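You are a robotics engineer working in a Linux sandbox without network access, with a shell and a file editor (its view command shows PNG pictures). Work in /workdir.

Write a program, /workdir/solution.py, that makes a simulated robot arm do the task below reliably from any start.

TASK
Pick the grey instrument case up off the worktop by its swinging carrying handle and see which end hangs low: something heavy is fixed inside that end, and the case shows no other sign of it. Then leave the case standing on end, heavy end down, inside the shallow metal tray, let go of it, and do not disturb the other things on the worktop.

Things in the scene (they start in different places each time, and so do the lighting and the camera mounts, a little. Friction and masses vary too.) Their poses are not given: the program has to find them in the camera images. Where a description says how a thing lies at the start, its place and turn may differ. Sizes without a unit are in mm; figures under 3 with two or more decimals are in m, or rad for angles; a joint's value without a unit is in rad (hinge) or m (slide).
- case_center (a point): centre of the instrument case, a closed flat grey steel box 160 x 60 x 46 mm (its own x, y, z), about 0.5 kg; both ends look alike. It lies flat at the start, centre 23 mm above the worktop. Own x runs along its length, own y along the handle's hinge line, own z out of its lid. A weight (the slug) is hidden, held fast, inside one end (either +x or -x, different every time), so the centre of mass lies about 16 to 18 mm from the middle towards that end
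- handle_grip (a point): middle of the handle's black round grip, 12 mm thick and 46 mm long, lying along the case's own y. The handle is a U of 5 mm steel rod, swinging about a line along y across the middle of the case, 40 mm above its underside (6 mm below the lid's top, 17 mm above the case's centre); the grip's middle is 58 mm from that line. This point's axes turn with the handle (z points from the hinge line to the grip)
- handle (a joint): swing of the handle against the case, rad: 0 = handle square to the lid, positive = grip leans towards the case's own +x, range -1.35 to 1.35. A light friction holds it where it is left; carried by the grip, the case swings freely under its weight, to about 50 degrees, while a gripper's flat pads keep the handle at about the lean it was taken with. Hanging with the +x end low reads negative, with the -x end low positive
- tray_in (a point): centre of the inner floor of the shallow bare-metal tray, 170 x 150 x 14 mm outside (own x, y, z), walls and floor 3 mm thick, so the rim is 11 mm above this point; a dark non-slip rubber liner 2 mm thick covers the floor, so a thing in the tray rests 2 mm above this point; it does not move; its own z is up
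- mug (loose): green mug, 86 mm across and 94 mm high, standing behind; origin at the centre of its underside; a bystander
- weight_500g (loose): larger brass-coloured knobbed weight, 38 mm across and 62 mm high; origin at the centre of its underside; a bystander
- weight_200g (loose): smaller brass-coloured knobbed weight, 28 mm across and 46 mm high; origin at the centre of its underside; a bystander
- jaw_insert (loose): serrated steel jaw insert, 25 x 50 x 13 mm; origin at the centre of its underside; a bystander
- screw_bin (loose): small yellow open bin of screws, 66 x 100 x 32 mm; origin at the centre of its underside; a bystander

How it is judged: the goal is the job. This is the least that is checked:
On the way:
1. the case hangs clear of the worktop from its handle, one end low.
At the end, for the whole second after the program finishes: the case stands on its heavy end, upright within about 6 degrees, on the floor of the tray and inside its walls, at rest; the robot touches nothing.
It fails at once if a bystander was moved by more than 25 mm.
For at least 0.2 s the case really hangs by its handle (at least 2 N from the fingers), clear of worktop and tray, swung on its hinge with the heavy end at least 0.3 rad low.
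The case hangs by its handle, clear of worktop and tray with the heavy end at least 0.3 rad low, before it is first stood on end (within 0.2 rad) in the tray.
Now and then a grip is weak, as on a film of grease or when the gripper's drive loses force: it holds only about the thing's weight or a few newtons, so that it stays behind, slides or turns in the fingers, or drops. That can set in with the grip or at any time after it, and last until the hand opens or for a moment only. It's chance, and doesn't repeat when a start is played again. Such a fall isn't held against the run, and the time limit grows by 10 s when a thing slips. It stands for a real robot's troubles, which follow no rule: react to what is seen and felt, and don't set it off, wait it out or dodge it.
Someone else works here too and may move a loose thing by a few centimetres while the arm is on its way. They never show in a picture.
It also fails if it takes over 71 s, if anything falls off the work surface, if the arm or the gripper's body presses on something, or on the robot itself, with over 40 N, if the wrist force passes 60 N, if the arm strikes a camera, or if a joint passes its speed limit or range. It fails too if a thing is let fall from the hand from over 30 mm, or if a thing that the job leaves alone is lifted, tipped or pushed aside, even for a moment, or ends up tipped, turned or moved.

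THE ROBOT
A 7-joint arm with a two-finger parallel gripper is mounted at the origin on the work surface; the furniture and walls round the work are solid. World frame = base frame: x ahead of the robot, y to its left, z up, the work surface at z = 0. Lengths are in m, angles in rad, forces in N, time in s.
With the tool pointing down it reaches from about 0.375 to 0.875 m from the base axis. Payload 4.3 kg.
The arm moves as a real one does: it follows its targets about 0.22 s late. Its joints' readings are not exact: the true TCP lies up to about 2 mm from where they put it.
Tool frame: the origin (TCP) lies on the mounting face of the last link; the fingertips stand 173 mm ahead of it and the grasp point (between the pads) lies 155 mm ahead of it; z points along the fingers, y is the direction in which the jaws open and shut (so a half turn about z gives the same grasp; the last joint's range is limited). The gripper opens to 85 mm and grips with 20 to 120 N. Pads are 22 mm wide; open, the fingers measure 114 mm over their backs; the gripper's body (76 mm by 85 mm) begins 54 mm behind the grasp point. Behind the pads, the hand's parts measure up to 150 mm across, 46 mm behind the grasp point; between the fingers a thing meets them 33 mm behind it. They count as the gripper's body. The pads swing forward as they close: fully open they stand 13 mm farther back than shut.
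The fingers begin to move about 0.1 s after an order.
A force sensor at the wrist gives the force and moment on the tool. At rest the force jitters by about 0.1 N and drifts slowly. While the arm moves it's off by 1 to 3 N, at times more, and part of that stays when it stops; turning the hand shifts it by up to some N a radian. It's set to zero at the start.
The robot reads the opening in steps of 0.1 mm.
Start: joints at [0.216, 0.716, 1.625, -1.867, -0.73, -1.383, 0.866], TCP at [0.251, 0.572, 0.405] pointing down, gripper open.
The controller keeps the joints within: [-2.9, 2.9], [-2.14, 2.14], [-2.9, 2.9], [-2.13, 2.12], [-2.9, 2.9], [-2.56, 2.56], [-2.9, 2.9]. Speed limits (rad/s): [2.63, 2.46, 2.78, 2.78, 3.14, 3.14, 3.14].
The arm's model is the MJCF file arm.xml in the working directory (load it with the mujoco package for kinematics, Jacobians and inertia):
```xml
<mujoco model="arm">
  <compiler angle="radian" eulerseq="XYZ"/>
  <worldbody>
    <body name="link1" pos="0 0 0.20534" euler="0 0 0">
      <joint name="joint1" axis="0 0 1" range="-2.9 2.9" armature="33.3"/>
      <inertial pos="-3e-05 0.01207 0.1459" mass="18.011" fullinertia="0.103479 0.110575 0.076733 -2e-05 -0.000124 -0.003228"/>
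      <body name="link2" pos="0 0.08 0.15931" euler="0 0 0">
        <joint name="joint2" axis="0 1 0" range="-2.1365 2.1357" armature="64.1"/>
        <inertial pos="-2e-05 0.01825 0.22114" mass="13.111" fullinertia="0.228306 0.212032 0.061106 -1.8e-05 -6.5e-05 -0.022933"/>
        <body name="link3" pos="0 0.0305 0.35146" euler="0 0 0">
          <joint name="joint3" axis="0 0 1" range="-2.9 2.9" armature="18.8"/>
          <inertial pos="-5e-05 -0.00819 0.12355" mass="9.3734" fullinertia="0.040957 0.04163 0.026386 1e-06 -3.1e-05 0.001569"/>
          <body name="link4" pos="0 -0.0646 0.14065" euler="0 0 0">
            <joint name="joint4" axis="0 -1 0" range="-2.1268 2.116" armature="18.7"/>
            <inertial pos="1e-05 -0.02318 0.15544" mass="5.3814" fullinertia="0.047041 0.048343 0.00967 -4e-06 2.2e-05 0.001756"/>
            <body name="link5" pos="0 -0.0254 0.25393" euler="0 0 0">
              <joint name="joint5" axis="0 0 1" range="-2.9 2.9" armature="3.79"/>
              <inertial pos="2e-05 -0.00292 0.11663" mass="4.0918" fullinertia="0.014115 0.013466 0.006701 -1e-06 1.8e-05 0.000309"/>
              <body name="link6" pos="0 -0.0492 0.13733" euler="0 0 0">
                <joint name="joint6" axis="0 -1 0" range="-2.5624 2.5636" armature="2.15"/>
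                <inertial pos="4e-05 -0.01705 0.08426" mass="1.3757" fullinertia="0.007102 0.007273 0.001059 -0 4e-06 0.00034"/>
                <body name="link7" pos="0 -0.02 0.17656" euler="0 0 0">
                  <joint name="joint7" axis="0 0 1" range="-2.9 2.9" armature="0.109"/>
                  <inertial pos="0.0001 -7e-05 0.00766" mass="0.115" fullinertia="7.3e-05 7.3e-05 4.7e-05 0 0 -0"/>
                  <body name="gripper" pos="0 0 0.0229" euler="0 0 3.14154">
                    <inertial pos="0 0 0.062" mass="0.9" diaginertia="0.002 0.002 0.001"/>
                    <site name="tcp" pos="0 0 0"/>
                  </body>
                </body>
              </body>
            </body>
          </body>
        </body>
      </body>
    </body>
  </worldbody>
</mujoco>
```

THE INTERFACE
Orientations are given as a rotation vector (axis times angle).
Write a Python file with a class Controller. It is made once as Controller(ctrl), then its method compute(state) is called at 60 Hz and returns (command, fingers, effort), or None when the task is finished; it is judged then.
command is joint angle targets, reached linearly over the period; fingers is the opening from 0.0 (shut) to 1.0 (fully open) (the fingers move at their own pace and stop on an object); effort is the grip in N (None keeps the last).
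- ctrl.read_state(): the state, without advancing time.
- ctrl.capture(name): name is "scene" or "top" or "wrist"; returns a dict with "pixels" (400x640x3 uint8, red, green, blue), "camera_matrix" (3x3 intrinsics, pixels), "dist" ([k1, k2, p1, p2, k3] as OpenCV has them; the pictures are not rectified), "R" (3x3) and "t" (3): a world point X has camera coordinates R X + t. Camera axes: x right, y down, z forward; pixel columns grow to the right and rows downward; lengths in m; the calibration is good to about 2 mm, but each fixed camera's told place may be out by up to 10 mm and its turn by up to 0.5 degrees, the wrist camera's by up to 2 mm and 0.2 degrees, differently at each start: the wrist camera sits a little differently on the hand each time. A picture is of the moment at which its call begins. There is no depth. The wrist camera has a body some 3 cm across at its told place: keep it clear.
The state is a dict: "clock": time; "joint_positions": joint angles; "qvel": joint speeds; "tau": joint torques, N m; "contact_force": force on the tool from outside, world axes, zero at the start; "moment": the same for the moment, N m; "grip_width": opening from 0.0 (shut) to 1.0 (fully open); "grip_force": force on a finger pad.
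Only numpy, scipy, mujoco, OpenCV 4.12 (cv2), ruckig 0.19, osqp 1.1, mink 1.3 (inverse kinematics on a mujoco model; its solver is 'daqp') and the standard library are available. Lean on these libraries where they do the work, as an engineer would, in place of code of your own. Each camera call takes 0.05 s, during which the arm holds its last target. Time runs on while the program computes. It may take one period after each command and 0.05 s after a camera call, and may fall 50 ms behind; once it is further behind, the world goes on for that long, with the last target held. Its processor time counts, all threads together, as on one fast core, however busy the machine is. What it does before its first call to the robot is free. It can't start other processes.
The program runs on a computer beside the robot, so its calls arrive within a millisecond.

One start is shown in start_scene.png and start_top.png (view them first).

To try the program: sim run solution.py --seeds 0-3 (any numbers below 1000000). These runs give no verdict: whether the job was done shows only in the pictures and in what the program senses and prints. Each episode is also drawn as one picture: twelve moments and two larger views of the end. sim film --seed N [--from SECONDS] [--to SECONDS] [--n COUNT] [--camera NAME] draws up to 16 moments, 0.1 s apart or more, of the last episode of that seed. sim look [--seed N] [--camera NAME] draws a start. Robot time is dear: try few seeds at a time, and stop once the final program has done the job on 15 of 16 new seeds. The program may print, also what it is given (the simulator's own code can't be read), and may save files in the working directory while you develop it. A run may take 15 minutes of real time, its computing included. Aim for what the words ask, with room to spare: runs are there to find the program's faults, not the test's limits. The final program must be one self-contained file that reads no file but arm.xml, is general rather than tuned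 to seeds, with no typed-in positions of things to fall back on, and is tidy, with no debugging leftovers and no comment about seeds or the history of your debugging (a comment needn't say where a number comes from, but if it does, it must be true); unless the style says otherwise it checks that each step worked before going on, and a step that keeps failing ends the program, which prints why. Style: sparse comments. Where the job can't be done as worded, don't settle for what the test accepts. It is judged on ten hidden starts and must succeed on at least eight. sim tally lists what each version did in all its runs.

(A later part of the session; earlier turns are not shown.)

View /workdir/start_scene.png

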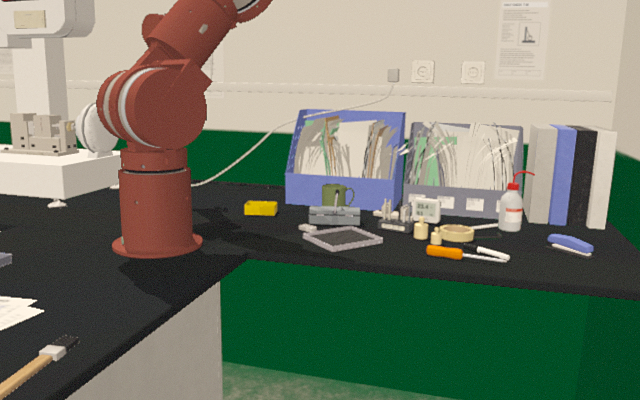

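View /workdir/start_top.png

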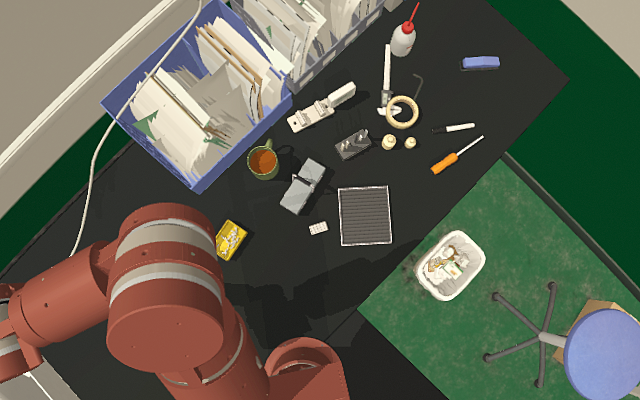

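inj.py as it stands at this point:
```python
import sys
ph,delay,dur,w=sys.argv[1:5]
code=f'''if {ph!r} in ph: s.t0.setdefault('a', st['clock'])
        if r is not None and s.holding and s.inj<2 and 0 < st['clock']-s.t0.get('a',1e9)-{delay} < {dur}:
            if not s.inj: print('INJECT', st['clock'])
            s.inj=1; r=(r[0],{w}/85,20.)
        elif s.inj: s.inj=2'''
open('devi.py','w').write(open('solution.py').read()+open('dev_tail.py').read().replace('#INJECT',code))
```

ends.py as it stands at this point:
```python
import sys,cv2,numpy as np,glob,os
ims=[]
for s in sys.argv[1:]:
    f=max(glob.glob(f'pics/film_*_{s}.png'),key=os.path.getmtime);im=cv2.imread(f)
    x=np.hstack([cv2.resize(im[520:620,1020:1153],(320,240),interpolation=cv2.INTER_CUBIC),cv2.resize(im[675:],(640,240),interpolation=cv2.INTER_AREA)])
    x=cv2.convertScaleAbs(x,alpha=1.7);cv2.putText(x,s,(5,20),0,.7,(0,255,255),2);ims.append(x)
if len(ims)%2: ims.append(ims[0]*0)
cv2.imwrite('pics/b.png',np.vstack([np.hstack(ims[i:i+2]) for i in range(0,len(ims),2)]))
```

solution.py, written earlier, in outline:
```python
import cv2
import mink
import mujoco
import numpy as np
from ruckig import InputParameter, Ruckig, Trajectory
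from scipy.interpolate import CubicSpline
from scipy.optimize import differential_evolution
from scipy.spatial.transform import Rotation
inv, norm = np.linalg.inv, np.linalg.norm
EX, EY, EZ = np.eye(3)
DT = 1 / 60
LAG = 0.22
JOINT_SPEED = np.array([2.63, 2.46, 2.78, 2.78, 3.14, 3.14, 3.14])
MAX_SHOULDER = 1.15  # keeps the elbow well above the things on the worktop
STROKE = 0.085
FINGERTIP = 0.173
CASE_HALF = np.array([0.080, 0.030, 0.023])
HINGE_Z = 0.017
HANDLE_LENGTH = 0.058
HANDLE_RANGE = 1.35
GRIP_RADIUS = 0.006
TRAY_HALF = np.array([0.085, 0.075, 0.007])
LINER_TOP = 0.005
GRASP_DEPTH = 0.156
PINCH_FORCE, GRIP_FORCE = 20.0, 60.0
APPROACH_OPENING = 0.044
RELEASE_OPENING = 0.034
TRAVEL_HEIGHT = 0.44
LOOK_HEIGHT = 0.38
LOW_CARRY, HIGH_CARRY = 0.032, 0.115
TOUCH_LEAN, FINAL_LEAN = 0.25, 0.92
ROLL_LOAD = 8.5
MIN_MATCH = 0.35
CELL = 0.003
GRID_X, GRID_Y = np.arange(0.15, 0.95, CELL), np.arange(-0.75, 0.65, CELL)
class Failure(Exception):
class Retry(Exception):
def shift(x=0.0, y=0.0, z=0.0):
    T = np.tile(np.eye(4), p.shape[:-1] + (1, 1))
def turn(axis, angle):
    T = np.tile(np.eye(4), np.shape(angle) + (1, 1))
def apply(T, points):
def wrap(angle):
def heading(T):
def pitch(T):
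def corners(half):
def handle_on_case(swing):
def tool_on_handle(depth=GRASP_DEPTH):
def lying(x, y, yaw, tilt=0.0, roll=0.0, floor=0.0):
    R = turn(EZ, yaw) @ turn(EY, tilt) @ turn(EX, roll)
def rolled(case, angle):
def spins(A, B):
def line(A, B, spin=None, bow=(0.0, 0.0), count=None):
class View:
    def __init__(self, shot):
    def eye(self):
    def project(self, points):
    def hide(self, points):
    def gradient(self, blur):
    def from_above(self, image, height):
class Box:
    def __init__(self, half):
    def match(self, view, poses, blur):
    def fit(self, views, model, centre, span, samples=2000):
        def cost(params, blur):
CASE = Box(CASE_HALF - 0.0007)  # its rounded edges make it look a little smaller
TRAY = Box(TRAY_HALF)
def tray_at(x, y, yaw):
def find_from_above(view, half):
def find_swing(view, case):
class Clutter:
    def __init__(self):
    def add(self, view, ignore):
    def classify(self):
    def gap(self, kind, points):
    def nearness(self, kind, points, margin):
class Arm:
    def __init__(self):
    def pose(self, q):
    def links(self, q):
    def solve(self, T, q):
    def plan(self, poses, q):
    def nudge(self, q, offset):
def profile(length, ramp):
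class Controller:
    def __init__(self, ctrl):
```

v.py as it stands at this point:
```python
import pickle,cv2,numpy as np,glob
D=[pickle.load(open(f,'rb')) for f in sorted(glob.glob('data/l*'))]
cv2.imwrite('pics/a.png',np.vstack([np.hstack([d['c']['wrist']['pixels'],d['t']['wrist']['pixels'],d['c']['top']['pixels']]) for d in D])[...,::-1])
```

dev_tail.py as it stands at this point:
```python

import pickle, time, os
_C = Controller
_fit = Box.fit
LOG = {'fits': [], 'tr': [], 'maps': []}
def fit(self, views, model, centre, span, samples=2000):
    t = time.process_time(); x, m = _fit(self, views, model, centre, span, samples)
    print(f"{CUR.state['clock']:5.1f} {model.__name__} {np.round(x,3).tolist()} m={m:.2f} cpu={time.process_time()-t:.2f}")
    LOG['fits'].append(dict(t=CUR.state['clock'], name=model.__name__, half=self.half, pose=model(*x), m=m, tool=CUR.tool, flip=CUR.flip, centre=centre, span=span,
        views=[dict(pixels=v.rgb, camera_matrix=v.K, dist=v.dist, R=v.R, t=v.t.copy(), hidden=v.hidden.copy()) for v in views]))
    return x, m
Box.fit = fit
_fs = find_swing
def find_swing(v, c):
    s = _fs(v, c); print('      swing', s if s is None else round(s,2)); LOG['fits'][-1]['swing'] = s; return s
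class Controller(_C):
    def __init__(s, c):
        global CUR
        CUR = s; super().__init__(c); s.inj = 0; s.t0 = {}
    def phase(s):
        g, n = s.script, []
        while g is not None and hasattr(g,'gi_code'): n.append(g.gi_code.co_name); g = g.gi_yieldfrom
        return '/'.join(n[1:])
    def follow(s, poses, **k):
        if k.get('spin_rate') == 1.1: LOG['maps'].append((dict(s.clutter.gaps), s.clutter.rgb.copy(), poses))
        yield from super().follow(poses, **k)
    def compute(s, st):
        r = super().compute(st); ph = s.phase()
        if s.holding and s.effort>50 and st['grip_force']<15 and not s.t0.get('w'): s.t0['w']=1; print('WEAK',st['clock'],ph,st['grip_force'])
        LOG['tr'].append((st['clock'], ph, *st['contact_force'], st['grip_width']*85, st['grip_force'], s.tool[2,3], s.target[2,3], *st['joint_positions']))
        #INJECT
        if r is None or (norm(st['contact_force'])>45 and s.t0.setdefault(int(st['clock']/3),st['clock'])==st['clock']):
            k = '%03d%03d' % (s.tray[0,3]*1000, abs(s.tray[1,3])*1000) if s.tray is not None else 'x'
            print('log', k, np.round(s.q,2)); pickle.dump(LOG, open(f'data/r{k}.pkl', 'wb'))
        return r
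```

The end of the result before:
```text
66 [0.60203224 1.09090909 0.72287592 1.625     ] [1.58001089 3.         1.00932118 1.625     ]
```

```bash
cd /workdir; f(){ grep -E 'seed.*(ran|stop)|peaks|Attempt|Giving|stand|INJ|lying|swing|Error'; }
python inj.py lift/move 1.6 0.3 18; sim run devi.py --seeds 18|f; python inj.py stand_up/roll 1.9 0.5 20; sim run devi.py --seeds 19|f; python -m pyflakes solution.py 2>&1|head; awk 'length>115' solution.py
```

```text
seed 18: ran (39.55 s, 2.98 s of it while the program computed)
  peaks (forces smoothed over 0.04 s; joint_speed as a share of its limit): {'wrist_N': 13.71, 'joint_speed': 0.59}
          swing 0.01
          swing 0.02
          swing 0.02
    INJECT 10.5417
    Attempt broken off at 11.0 s: the handle slipped out of the fingers
     14.3 lying [0.487, 0.091, -2.664, -0.003, -0.001, 0.0] m=0.54 cpu=0.73
     14.3 lying [0.488, 0.09, -2.667, 0.005, -0.008, 0.002] m=0.72 cpu=0.19
          swing 0.32
     15.7 lying [0.487, 0.09, -2.668, 0.0, -0.002, 0.0] m=0.54 cpu=0.54
     15.7 lying [0.487, 0.09, -2.666, -0.015, -0.01, 0.001] m=0.73 cpu=0.11
          swing 0.34
          swing 0.34
          swing 0.35
     38.0 standing [0.477, -0.14, -1.317] m=0.37 cpu=0.41
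    The case stands on its heavy end in the tray.
seed 19: ran (26.19 s, 2.36 s of it while the program computed)
  peaks (forces smoothed over 0.04 s; joint_speed as a share of its limit): {'wrist_N': 18.96, 'joint_speed': 0.59}
          swing -0.23
          swing -0.22
          swing -0.22
    INJECT 21.7083
    WEAK 21.825 stand_up/roll/tick 9.36704233288765
    Attempt broken off at 22.2 s: the handle slipped out of the fingers
     24.6 standing [0.521, -0.196, -1.597] m=0.49 cpu=0.14
    The case stands on its heavy end in the tray.
```

```bash
cd /workdir; sim run solution.py --seeds 1000-1007 | grep -v drawn; python ends.py $(seq 1000 1007)
```

View /workdir/pics/b.png

```text
seed 1000: ran (28.63 s, 2.53 s of it while the program computed)
  peaks (forces smoothed over 0.04 s; joint_speed as a share of its limit): {'wrist_N': 13.61, 'joint_speed': 0.59}
  printed:
    The case stands on its heavy end in the tray.
seed 1001: ran (30.27 s, 2.48 s of it while the program computed)
  peaks (forces smoothed over 0.04 s; joint_speed as a share of its limit): {'wrist_N': 14.35, 'joint_speed': 0.6}
  printed:
    The case stands on its heavy end in the tray.
seed 1002: ran (27.72 s, 2.38 s of it while the program computed)
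  peaks (forces smoothed over 0.04 s; joint_speed as a share of its limit): {'wrist_N': 16.76, 'joint_speed': 0.59}
  printed:
    The case stands on its heavy end in the tray.
seed 1003: ran (29.14 s, 2.48 s of it while the program computed)
  peaks (forces smoothed over 0.04 s; joint_speed as a share of its limit): {'wrist_N': 14.06, 'joint_speed': 0.59}
  printed:
    The case stands on its heavy end in the tray.
seed 1004: ran (29.36 s, 2.11 s of it while the program computed)
  peaks (forces smoothed over 0.04 s; joint_speed as a share of its limit): {'wrist_N': 13.02, 'joint_speed': 0.6}
  printed:
    The case stands on its heavy end in the tray.
seed 1005: ran (30.27 s, 2.93 s of it while the program computed)
  peaks (forces smoothed over 0.04 s; joint_speed as a share of its limit): {'wrist_N': 13.05, 'joint_speed': 0.6}
  printed:
    The case stands on its heavy end in the tray.
seed 1006: ran (29.03 s, 1.7 s of it while the program computed)
  peaks (forces smoothed over 0.04 s; joint_speed as a share of its limit): {'wrist_N': 14.5, 'joint_speed': 0.59}
  printed:
    The case stands on its heavy end in the tray.
seed 1007: ran (26.19 s, 2.09 s of it while the program computed)
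  peaks (forces smoothed over 0.04 s; joint_speed as a share of its limit): {'wrist_N': 15.93, 'joint_speed': 0.59}
  printed:
    The case stands on its heavy end in the tray.
8 run
```

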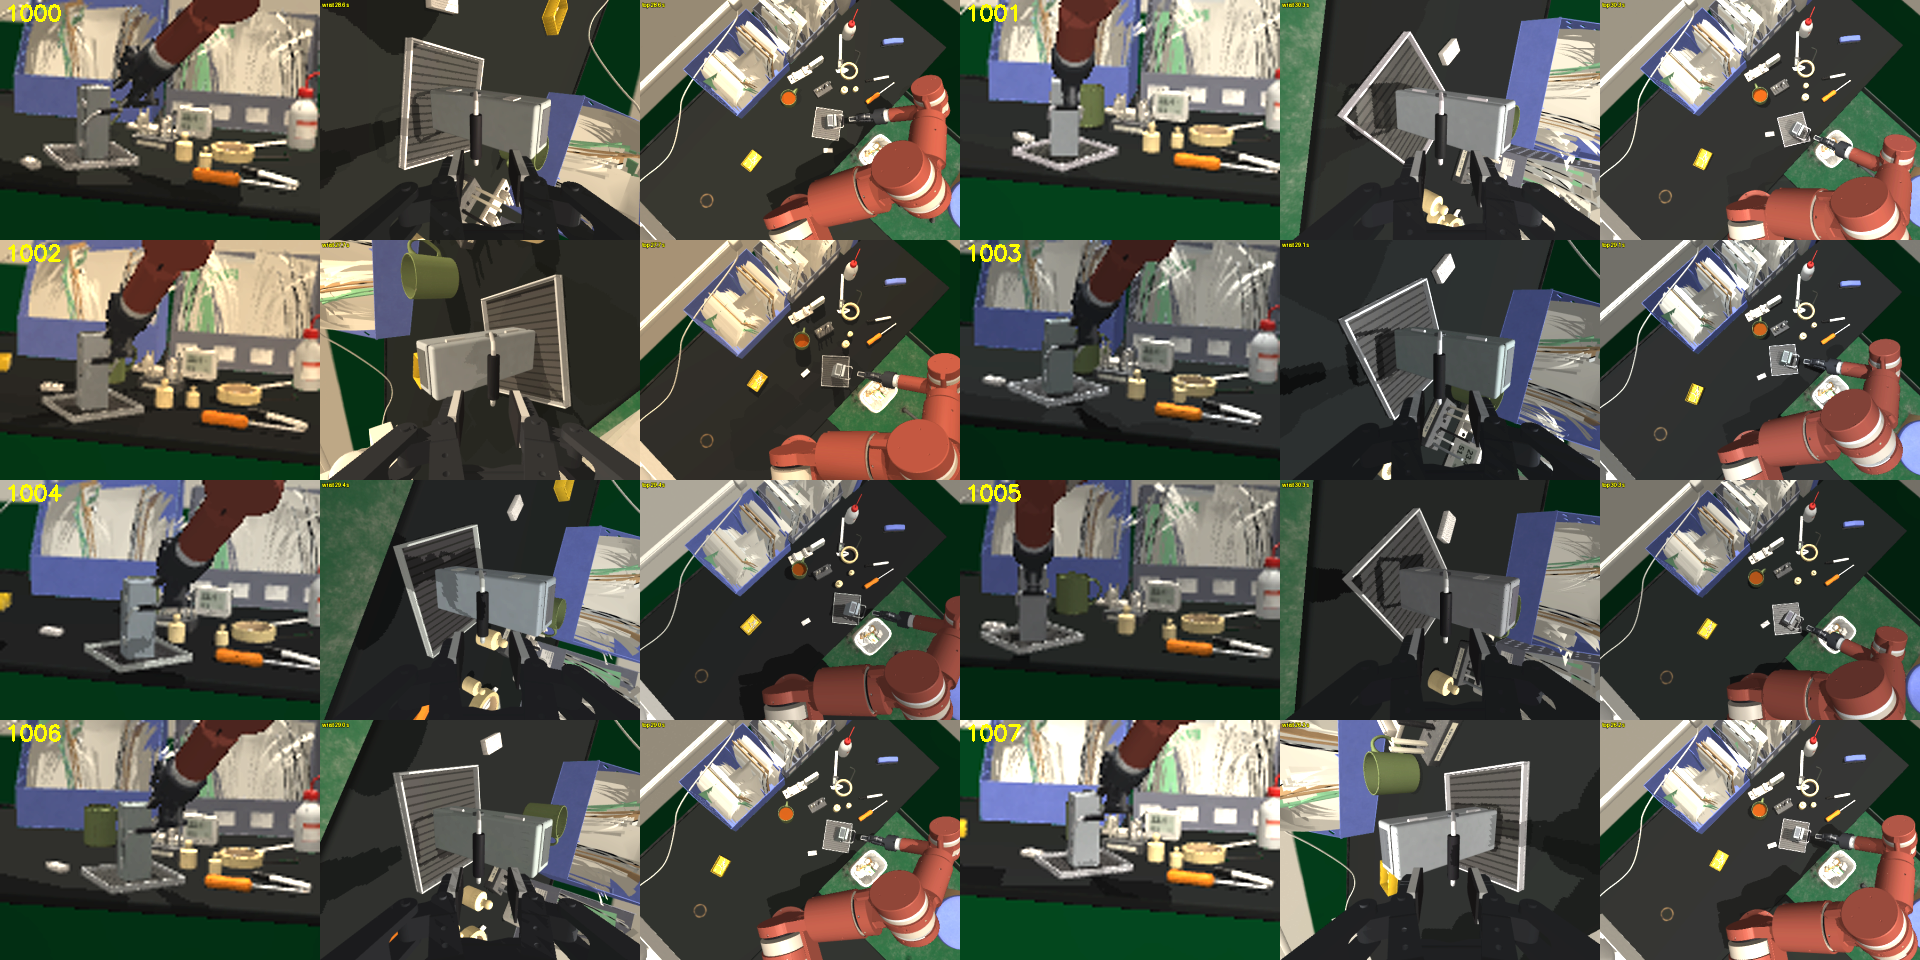

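```bash
cd /workdir; sim run solution.py --seeds 1008-1015 | grep -v drawn; python ends.py $(seq 1008 1015); for s in $(seq 1000 1015); do sim film --seed $s --n 2 --camera top; done; python -c "
import cv2,glob;print(cv2.imread(glob.glob('pics/part*1000*')[0]).shape)"
```

View /workdir/pics/b.png

```text
seed 1008: ran (36.59 s, 2.92 s of it while the program computed)
  peaks (forces smoothed over 0.04 s; joint_speed as a share of its limit): {'wrist_N': 16.39, 'joint_speed': 0.6}
  printed:
    The case stands on its heavy end in the tray.
seed 1009: ran (30.54 s, 2.66 s of it while the program computed)
  peaks (forces smoothed over 0.04 s; joint_speed as a share of its limit): {'wrist_N': 20.0, 'joint_speed': 0.6}
  printed:
    The case stands on its heavy end in the tray.
seed 1010: ran (28.94 s, 2.52 s of it while the program computed)
  peaks (forces smoothed over 0.04 s; joint_speed as a share of its limit): {'wrist_N': 16.22, 'joint_speed': 0.59}
  printed:
    The case stands on its heavy end in the tray.
seed 1011: ran (31.25 s, 2.92 s of it while the program computed)
  peaks (forces smoothed over 0.04 s; joint_speed as a share of its limit): {'wrist_N': 16.14, 'joint_speed': 0.59}
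  printed:
    The case stands on its heavy end in the tray.
seed 1012: ran (31.5 s, 3.52 s of it while the program computed)
  peaks (forces smoothed over 0.04 s; joint_speed as a share of its limit): {'wrist_N': 10.05, 'joint_speed': 0.6}
  printed:
    The case stands on its heavy end in the tray.
seed 1013: ran (27.71 s, 2.44 s of it while the program computed)
  peaks (forces smoothed over 0.04 s; joint_speed as a share of its limit): {'wrist_N': 15.12, 'joint_speed': 0.59}
  printed:
    The case stands on its heavy end in the tray.
seed 1014: ran (27.74 s, 2.62 s of it while the program computed)
  peaks (forces smoothed over 0.04 s; joint_speed as a share of its limit): {'wrist_N': 12.98, 'joint_speed': 0.6}
  printed:
    The case stands on its heavy end in the tray.
seed 1015: ran (28.57 s, 2.1 s of it while the program computed)
  peaks (forces smoothed over 0.04 s; joint_speed as a share of its limit): {'wrist_N': 14.32, 'joint_speed': 0.59}
  printed:
    The case stands on its heavy end in the tray.
8 run
picture: /workdir/pics/part_1_1000.png
picture: /workdir/pics/part_2_1001.png
picture: /workdir/pics/part_3_1002.png
picture: /workdir/pics/part_4_1003.png
picture: /workdir/pics/part_5_1004.png
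picture: /workdir/pics/part_6_1005.png
picture: /workdir/pics/part_7_1006.png
picture: /workdir/pics/part_8_1007.png
picture: /workdir/pics/part_9_1008.png
picture: /workdir/pics/part_10_1009.png
picture: /workdir/pics/part_11_1010.png
picture: /workdir/pics/part_12_1011.png
picture: /workdir/pics/part_13_1012.png
picture: /workdir/pics/part_14_1013.png
picture: /workdir/pics/part_15_1014.png
picture: /workdir/pics/part_16_1015.png
(450, 1200, 3)
```

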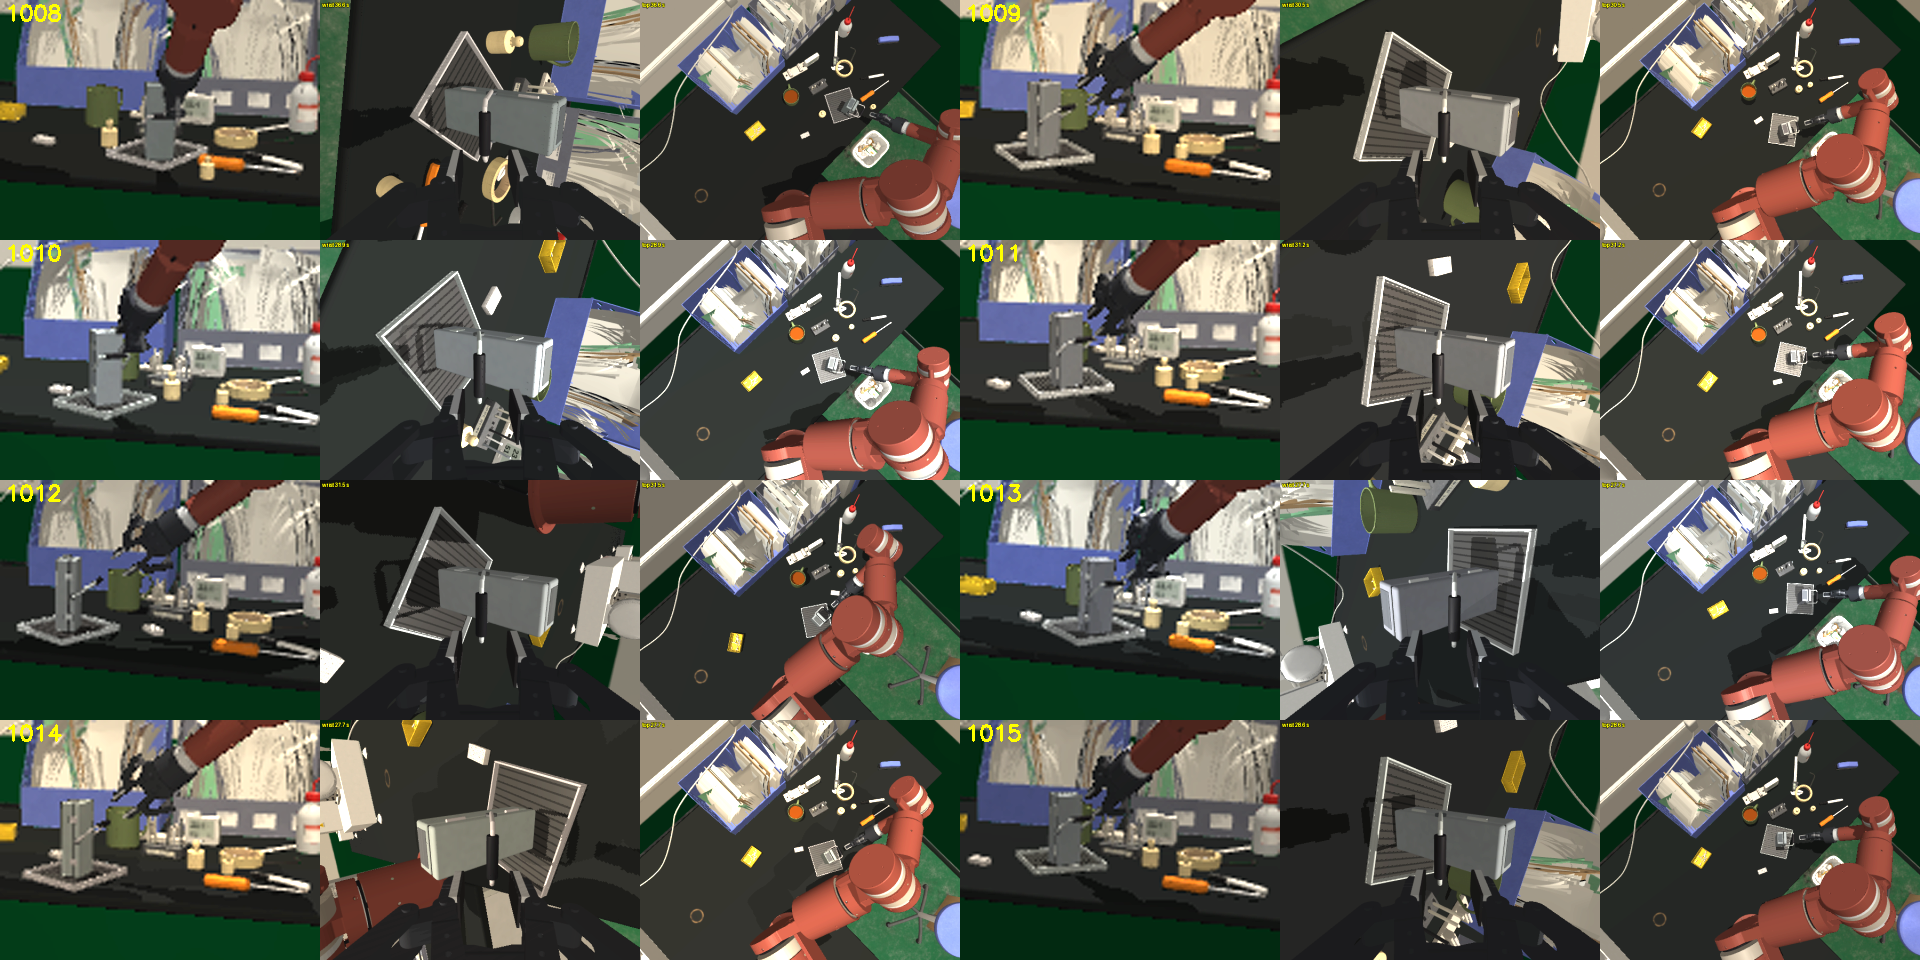

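```bash
cd /workdir; python - <<'E'
import cv2,glob,numpy as np
o=[]
for s in range(1000,1016):
    g=cv2.imread(glob.glob(f'pics/part*_{s}.png')[0],0);a,b=g[90:340,160:480],g[90:340,760:1080]
    x=cv2.resize(cv2.convertScaleAbs(cv2.merge([b,b,a]),alpha=1.8),None,fx=1.5,fy=1.5);cv2.putText(x,str(s),(5,20),0,.7,(0,255,255),2);o.append(x)
cv2.imwrite('pics/a.png',np.vstack([np.hstack(o[i:i+4]) for i in range(0,16,4)]))
E
sim tally; grep -n -E '#|print\(' solution.py | grep -v -- '-----'
```

View /workdir/pics/a.png

```text
versions 1-6: 20 runs
version 7, devi.py: 1 runs, on seeds 5; peak wrist force 61 N, highest fall 44 mm, largest shift of a thing to be left alone 210 mm
version 8, devi.py: 1 runs, on seeds 7; peak wrist force 18 N, highest fall 3 mm, largest shift of a thing to be left alone 414 mm
version 9, devi.py: 1 runs, on seeds 6; peak wrist force 41 N, highest fall 48 mm, largest shift of a thing to be left alone 360 mm
version 10, devi.py: 1 runs, on seeds 5; peak wrist force 12 N, highest fall 0 mm, largest shift of a thing to be left alone 392 mm
version 11, devi.py: 1 runs, on seeds 5; peak wrist force 18 N, highest fall 38 mm, largest shift of a thing to be left alone 398 mm
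version 12, devi.py: 1 runs, on seeds 8; peak wrist force 16 N, highest fall 32 mm, largest shift of a thing to be left alone 419 mm
version 13, devi.py: 1 runs, on seeds 9; peak wrist force 13 N, highest fall 50 mm, largest shift of a thing to be left alone 52 mm
version 14, devi.py: 1 runs, on seeds 9; peak wrist force 13 N, highest fall 2 mm, largest shift of a thing to be left alone 357 mm
version 15, dev.py: 8 runs, on seeds 10-17; peak wrist force 18 N, highest fall 1 mm, largest shift of a thing to be left alone 489 mm
version 16, devi.py: 1 runs, on seeds 18; peak wrist force 14 N, highest fall 33 mm, largest shift of a thing to be left alone 268 mm
version 17, devi.py: 1 runs, on seeds 19; peak wrist force 19 N, highest fall 0 mm, largest shift of a thing to be left alone 330 mm
version 18, solution.py as it stands: 16 runs, on seeds 1000-1015; peak wrist force 20 N, highest fall 1 mm, largest shift of a thing to be left alone 446 mm
22:MAX_SHOULDER = 1.15  # keeps the elbow well above the things on the worktop
223:CASE = Box(CASE_HALF - 0.0007)  # its rounded edges make it look a little smaller
290:        # A large green patch, with whatever stands on it, is the floor beyond the worktop's edge.
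302:        # A small colourless patch is the jaw insert, which the carried case clears.
399:            print(f"Giving up: {why}")
425:                print(f"Attempt broken off at {self.state['clock']:.1f} s: {why}")
429:                print("The case stands on its heavy end in the tray.")
562:            # After a fall it may rest partly on the tray's rim.
693:        # The pads draw back as they push, so that their friction helps the grip up.
762:        tilt = pitch(self.case) + 0.7 * TOUCH_LEAN  # hinge friction takes the case along with the handle
```

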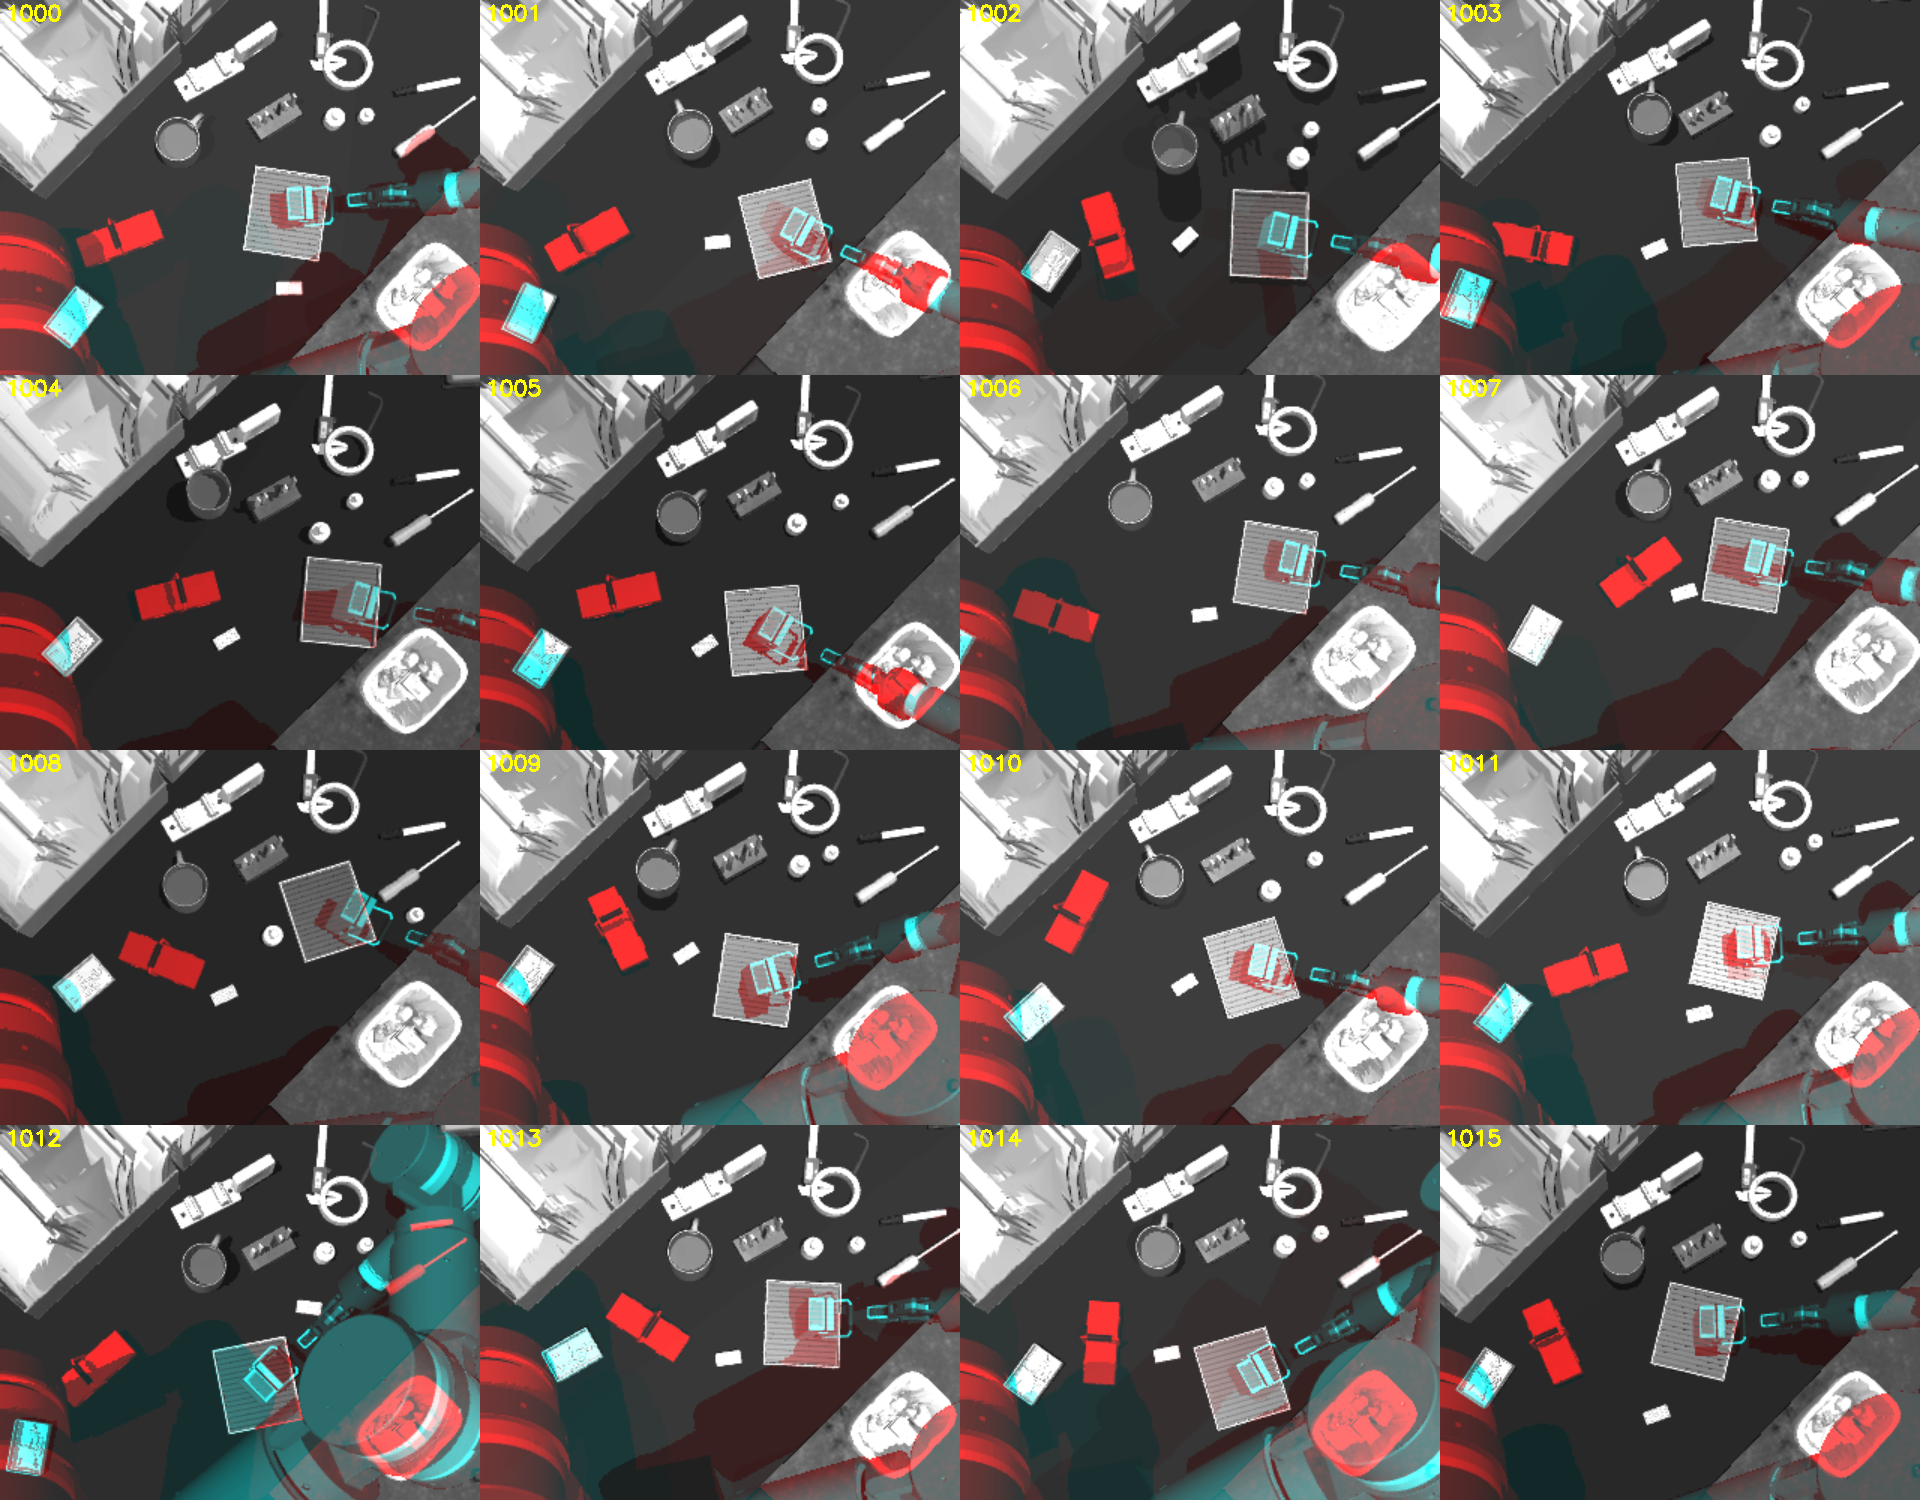

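```bash
cd /workdir; cat > t.py <<'E'
from solution import *
import pickle,glob,os
from scipy.optimize import least_squares
def ends(f):
    F=pickle.load(open(f,'rb'))['fits'];A=F[3]['pose'];H=[x for x in F if x['name']=='held' and abs(pitch(x['pose']))>.5][0]['pose']
    if np.sign(pitch(H))*(H[:2,0]@A[:2,0])<0: A=A@turn(EZ,np.pi)
    return A,F[-1]['pose']
last=sorted(glob.glob('data/r*'),key=os.path.getmtime)[-2:]
D=[(ends(f'data/r{k}.pkl'),v) for k,v in (('491171',360),('519208',414),('530217',398),('523265',419),('441159',357))]+[(ends(last[0]),268),(ends(last[1]),330)]
d=lambda e,p:1e3*norm(apply(e[0],p)-apply(e[1],p))
r=least_squares(lambda x:[d(e,np.array([[x[0],0,x[1]]]))-v for e,v in D],[0,0]);print('point in case frame (+x = low end), mm',r.x*1e3,'residuals',r.fun.round(1))
print('predicted max on 10-17 (tally 489):',max(d(ends(f'data/r{k}.pkl'),np.array([[r.x[0],0,r.x[1]]])) for k in '521257 403129 526208 441186 490200 460248 408137 467244'.split()))
E
python t.py; for s in $(seq 1000 1015); do sim film --seed $s --n 2 --camera scene >/dev/null; done; python - <<'E'
import cv2,glob,os,numpy as np
o=[]
for s in range(1000,1016):
    g=cv2.imread(max(glob.glob(f'pics/part*_{s}.png'),key=os.path.getmtime),0);a,b=g[150:450,:600],g[150:450,600:]
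    x=cv2.convertScaleAbs(cv2.merge([b,b,a]),alpha=2);cv2.putText(x,str(s),(500,280),0,.7,(0,255,255),2);o.append(x)
o+=[o[0]*0]*2
cv2.imwrite('pics/a.png',np.vstack([np.hstack(o[i:i+3]) for i in range(0,18,3)]))
E
sim film --seed 1010 --from 10 --to 26 --n 4 --camera scene | awk '{print $2}' | xargs -I{} cp {} pics/b.png
```

View /workdir/pics/a.png

View /workdir/pics/b.png

```text
point in case frame (+x = low end), mm [-38.74010228  22.96422047] residuals [ 0.4  1.  -2.1 -0.  -0.   0.7  0.2]
predicted max on 10-17 (tally 489): 488.51644653085475
```

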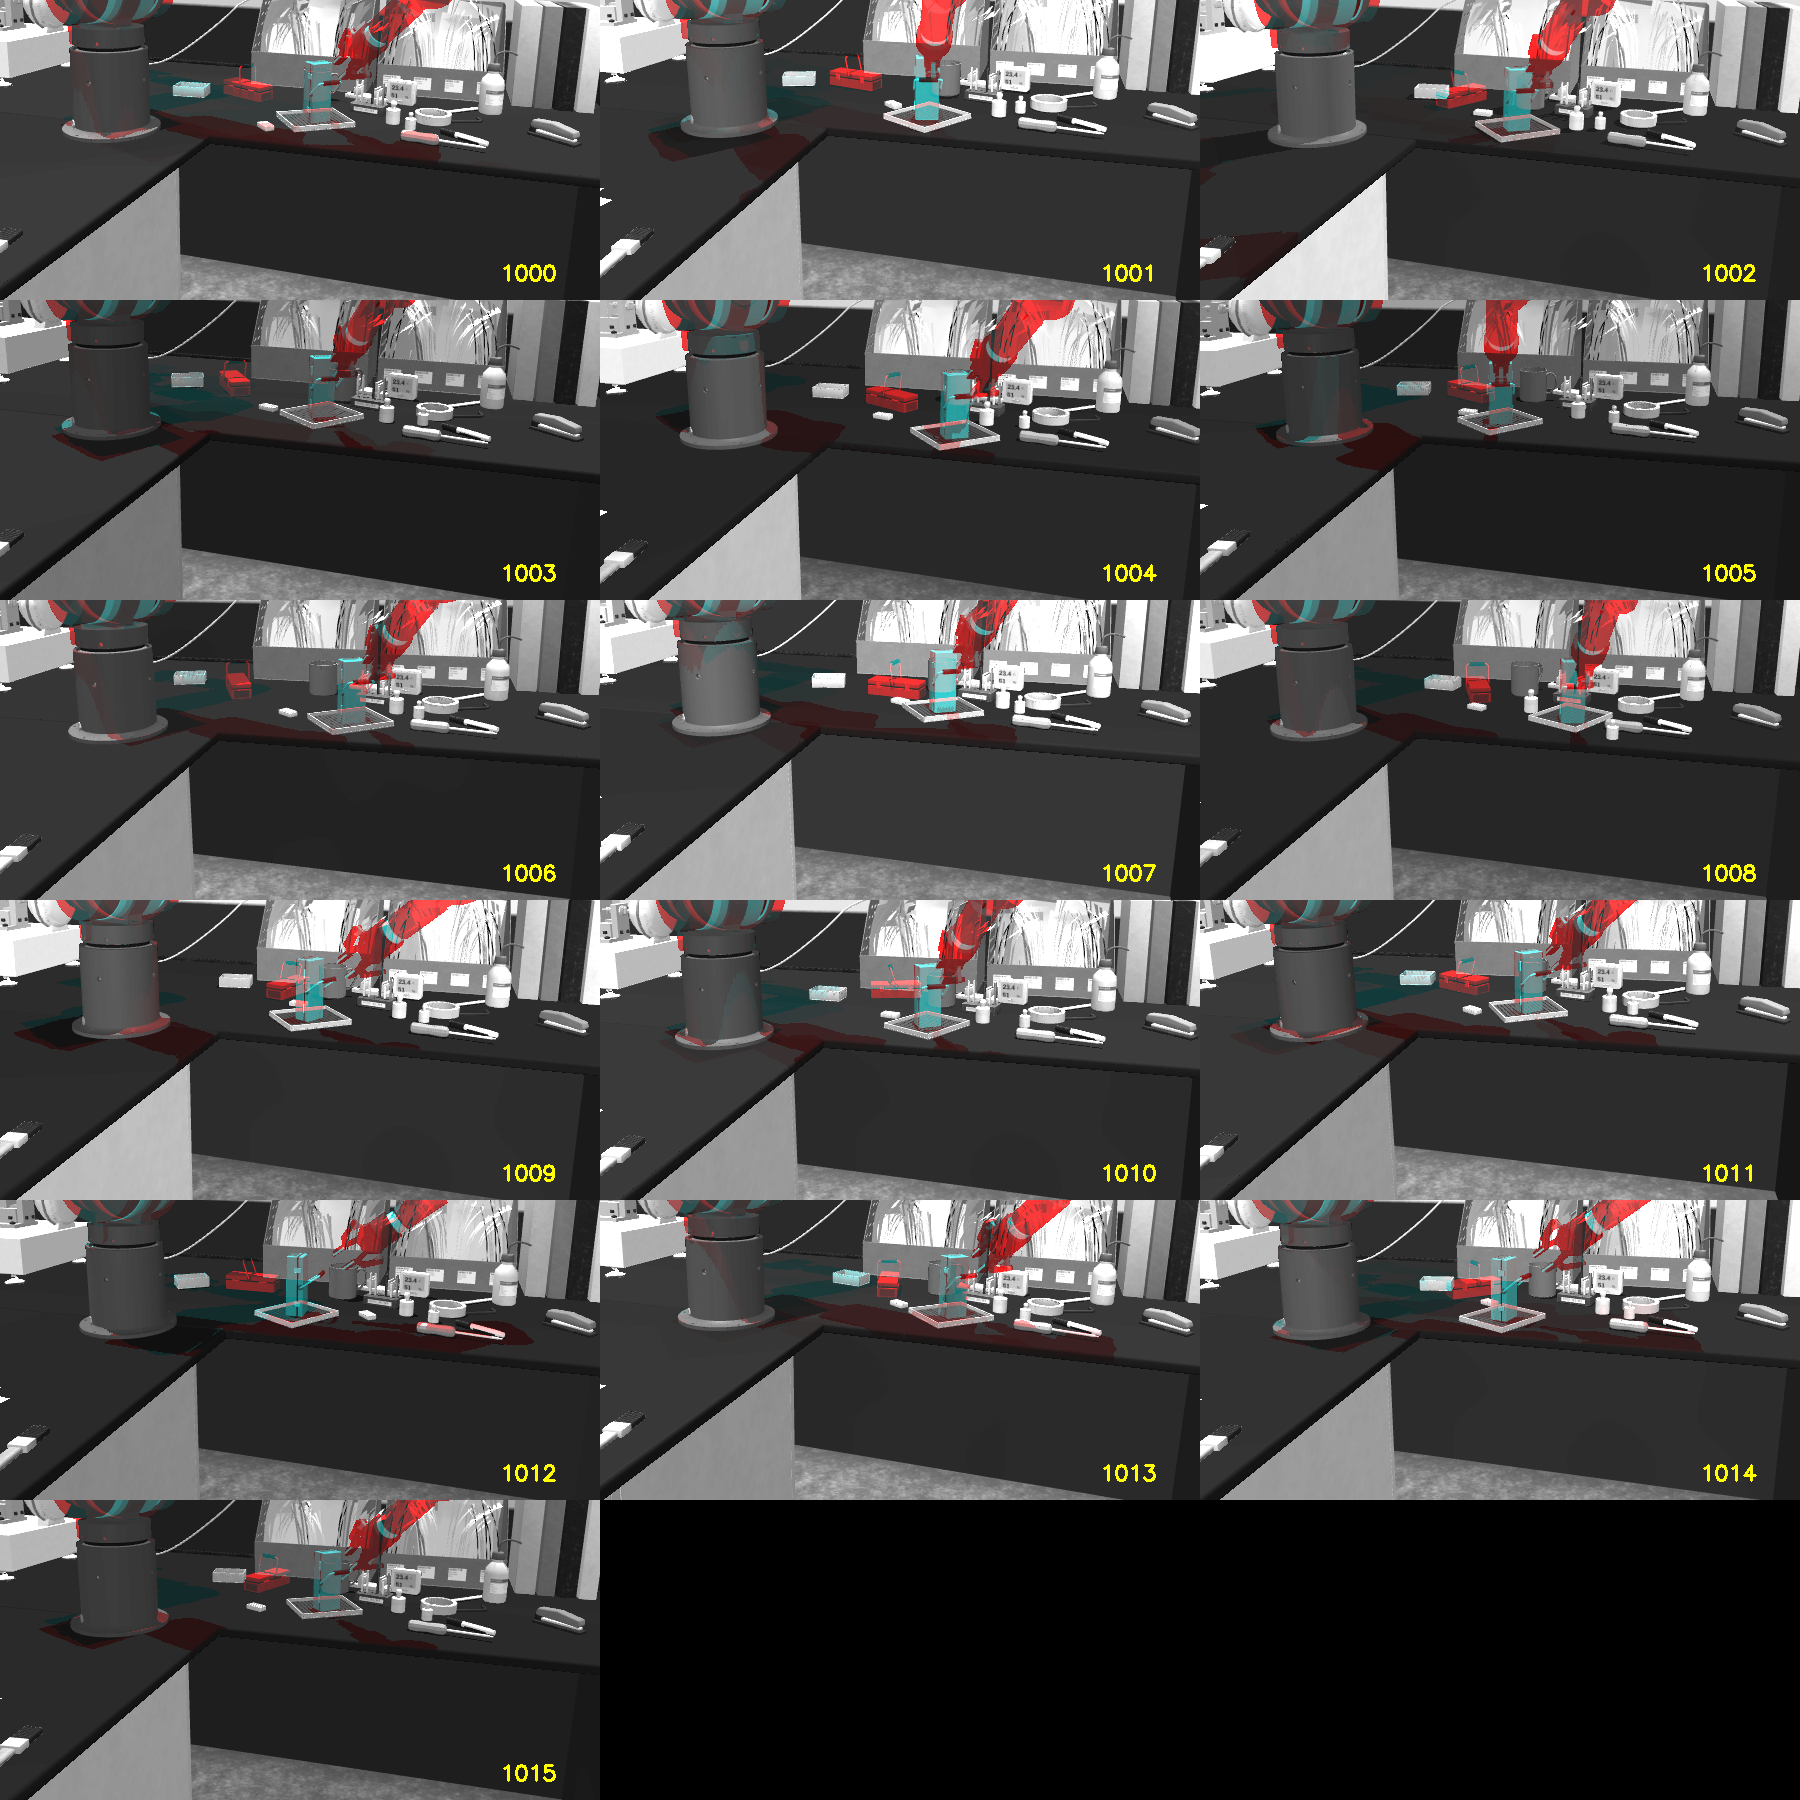

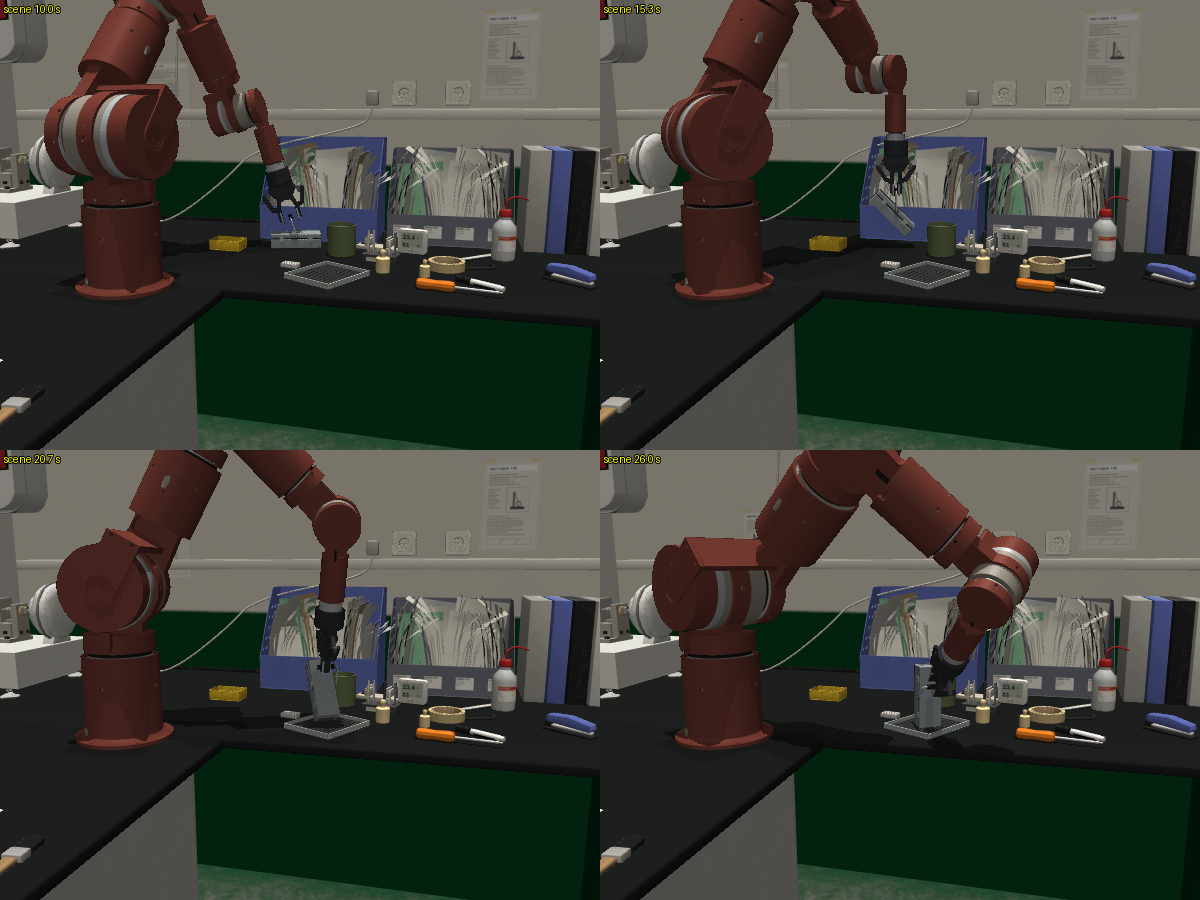

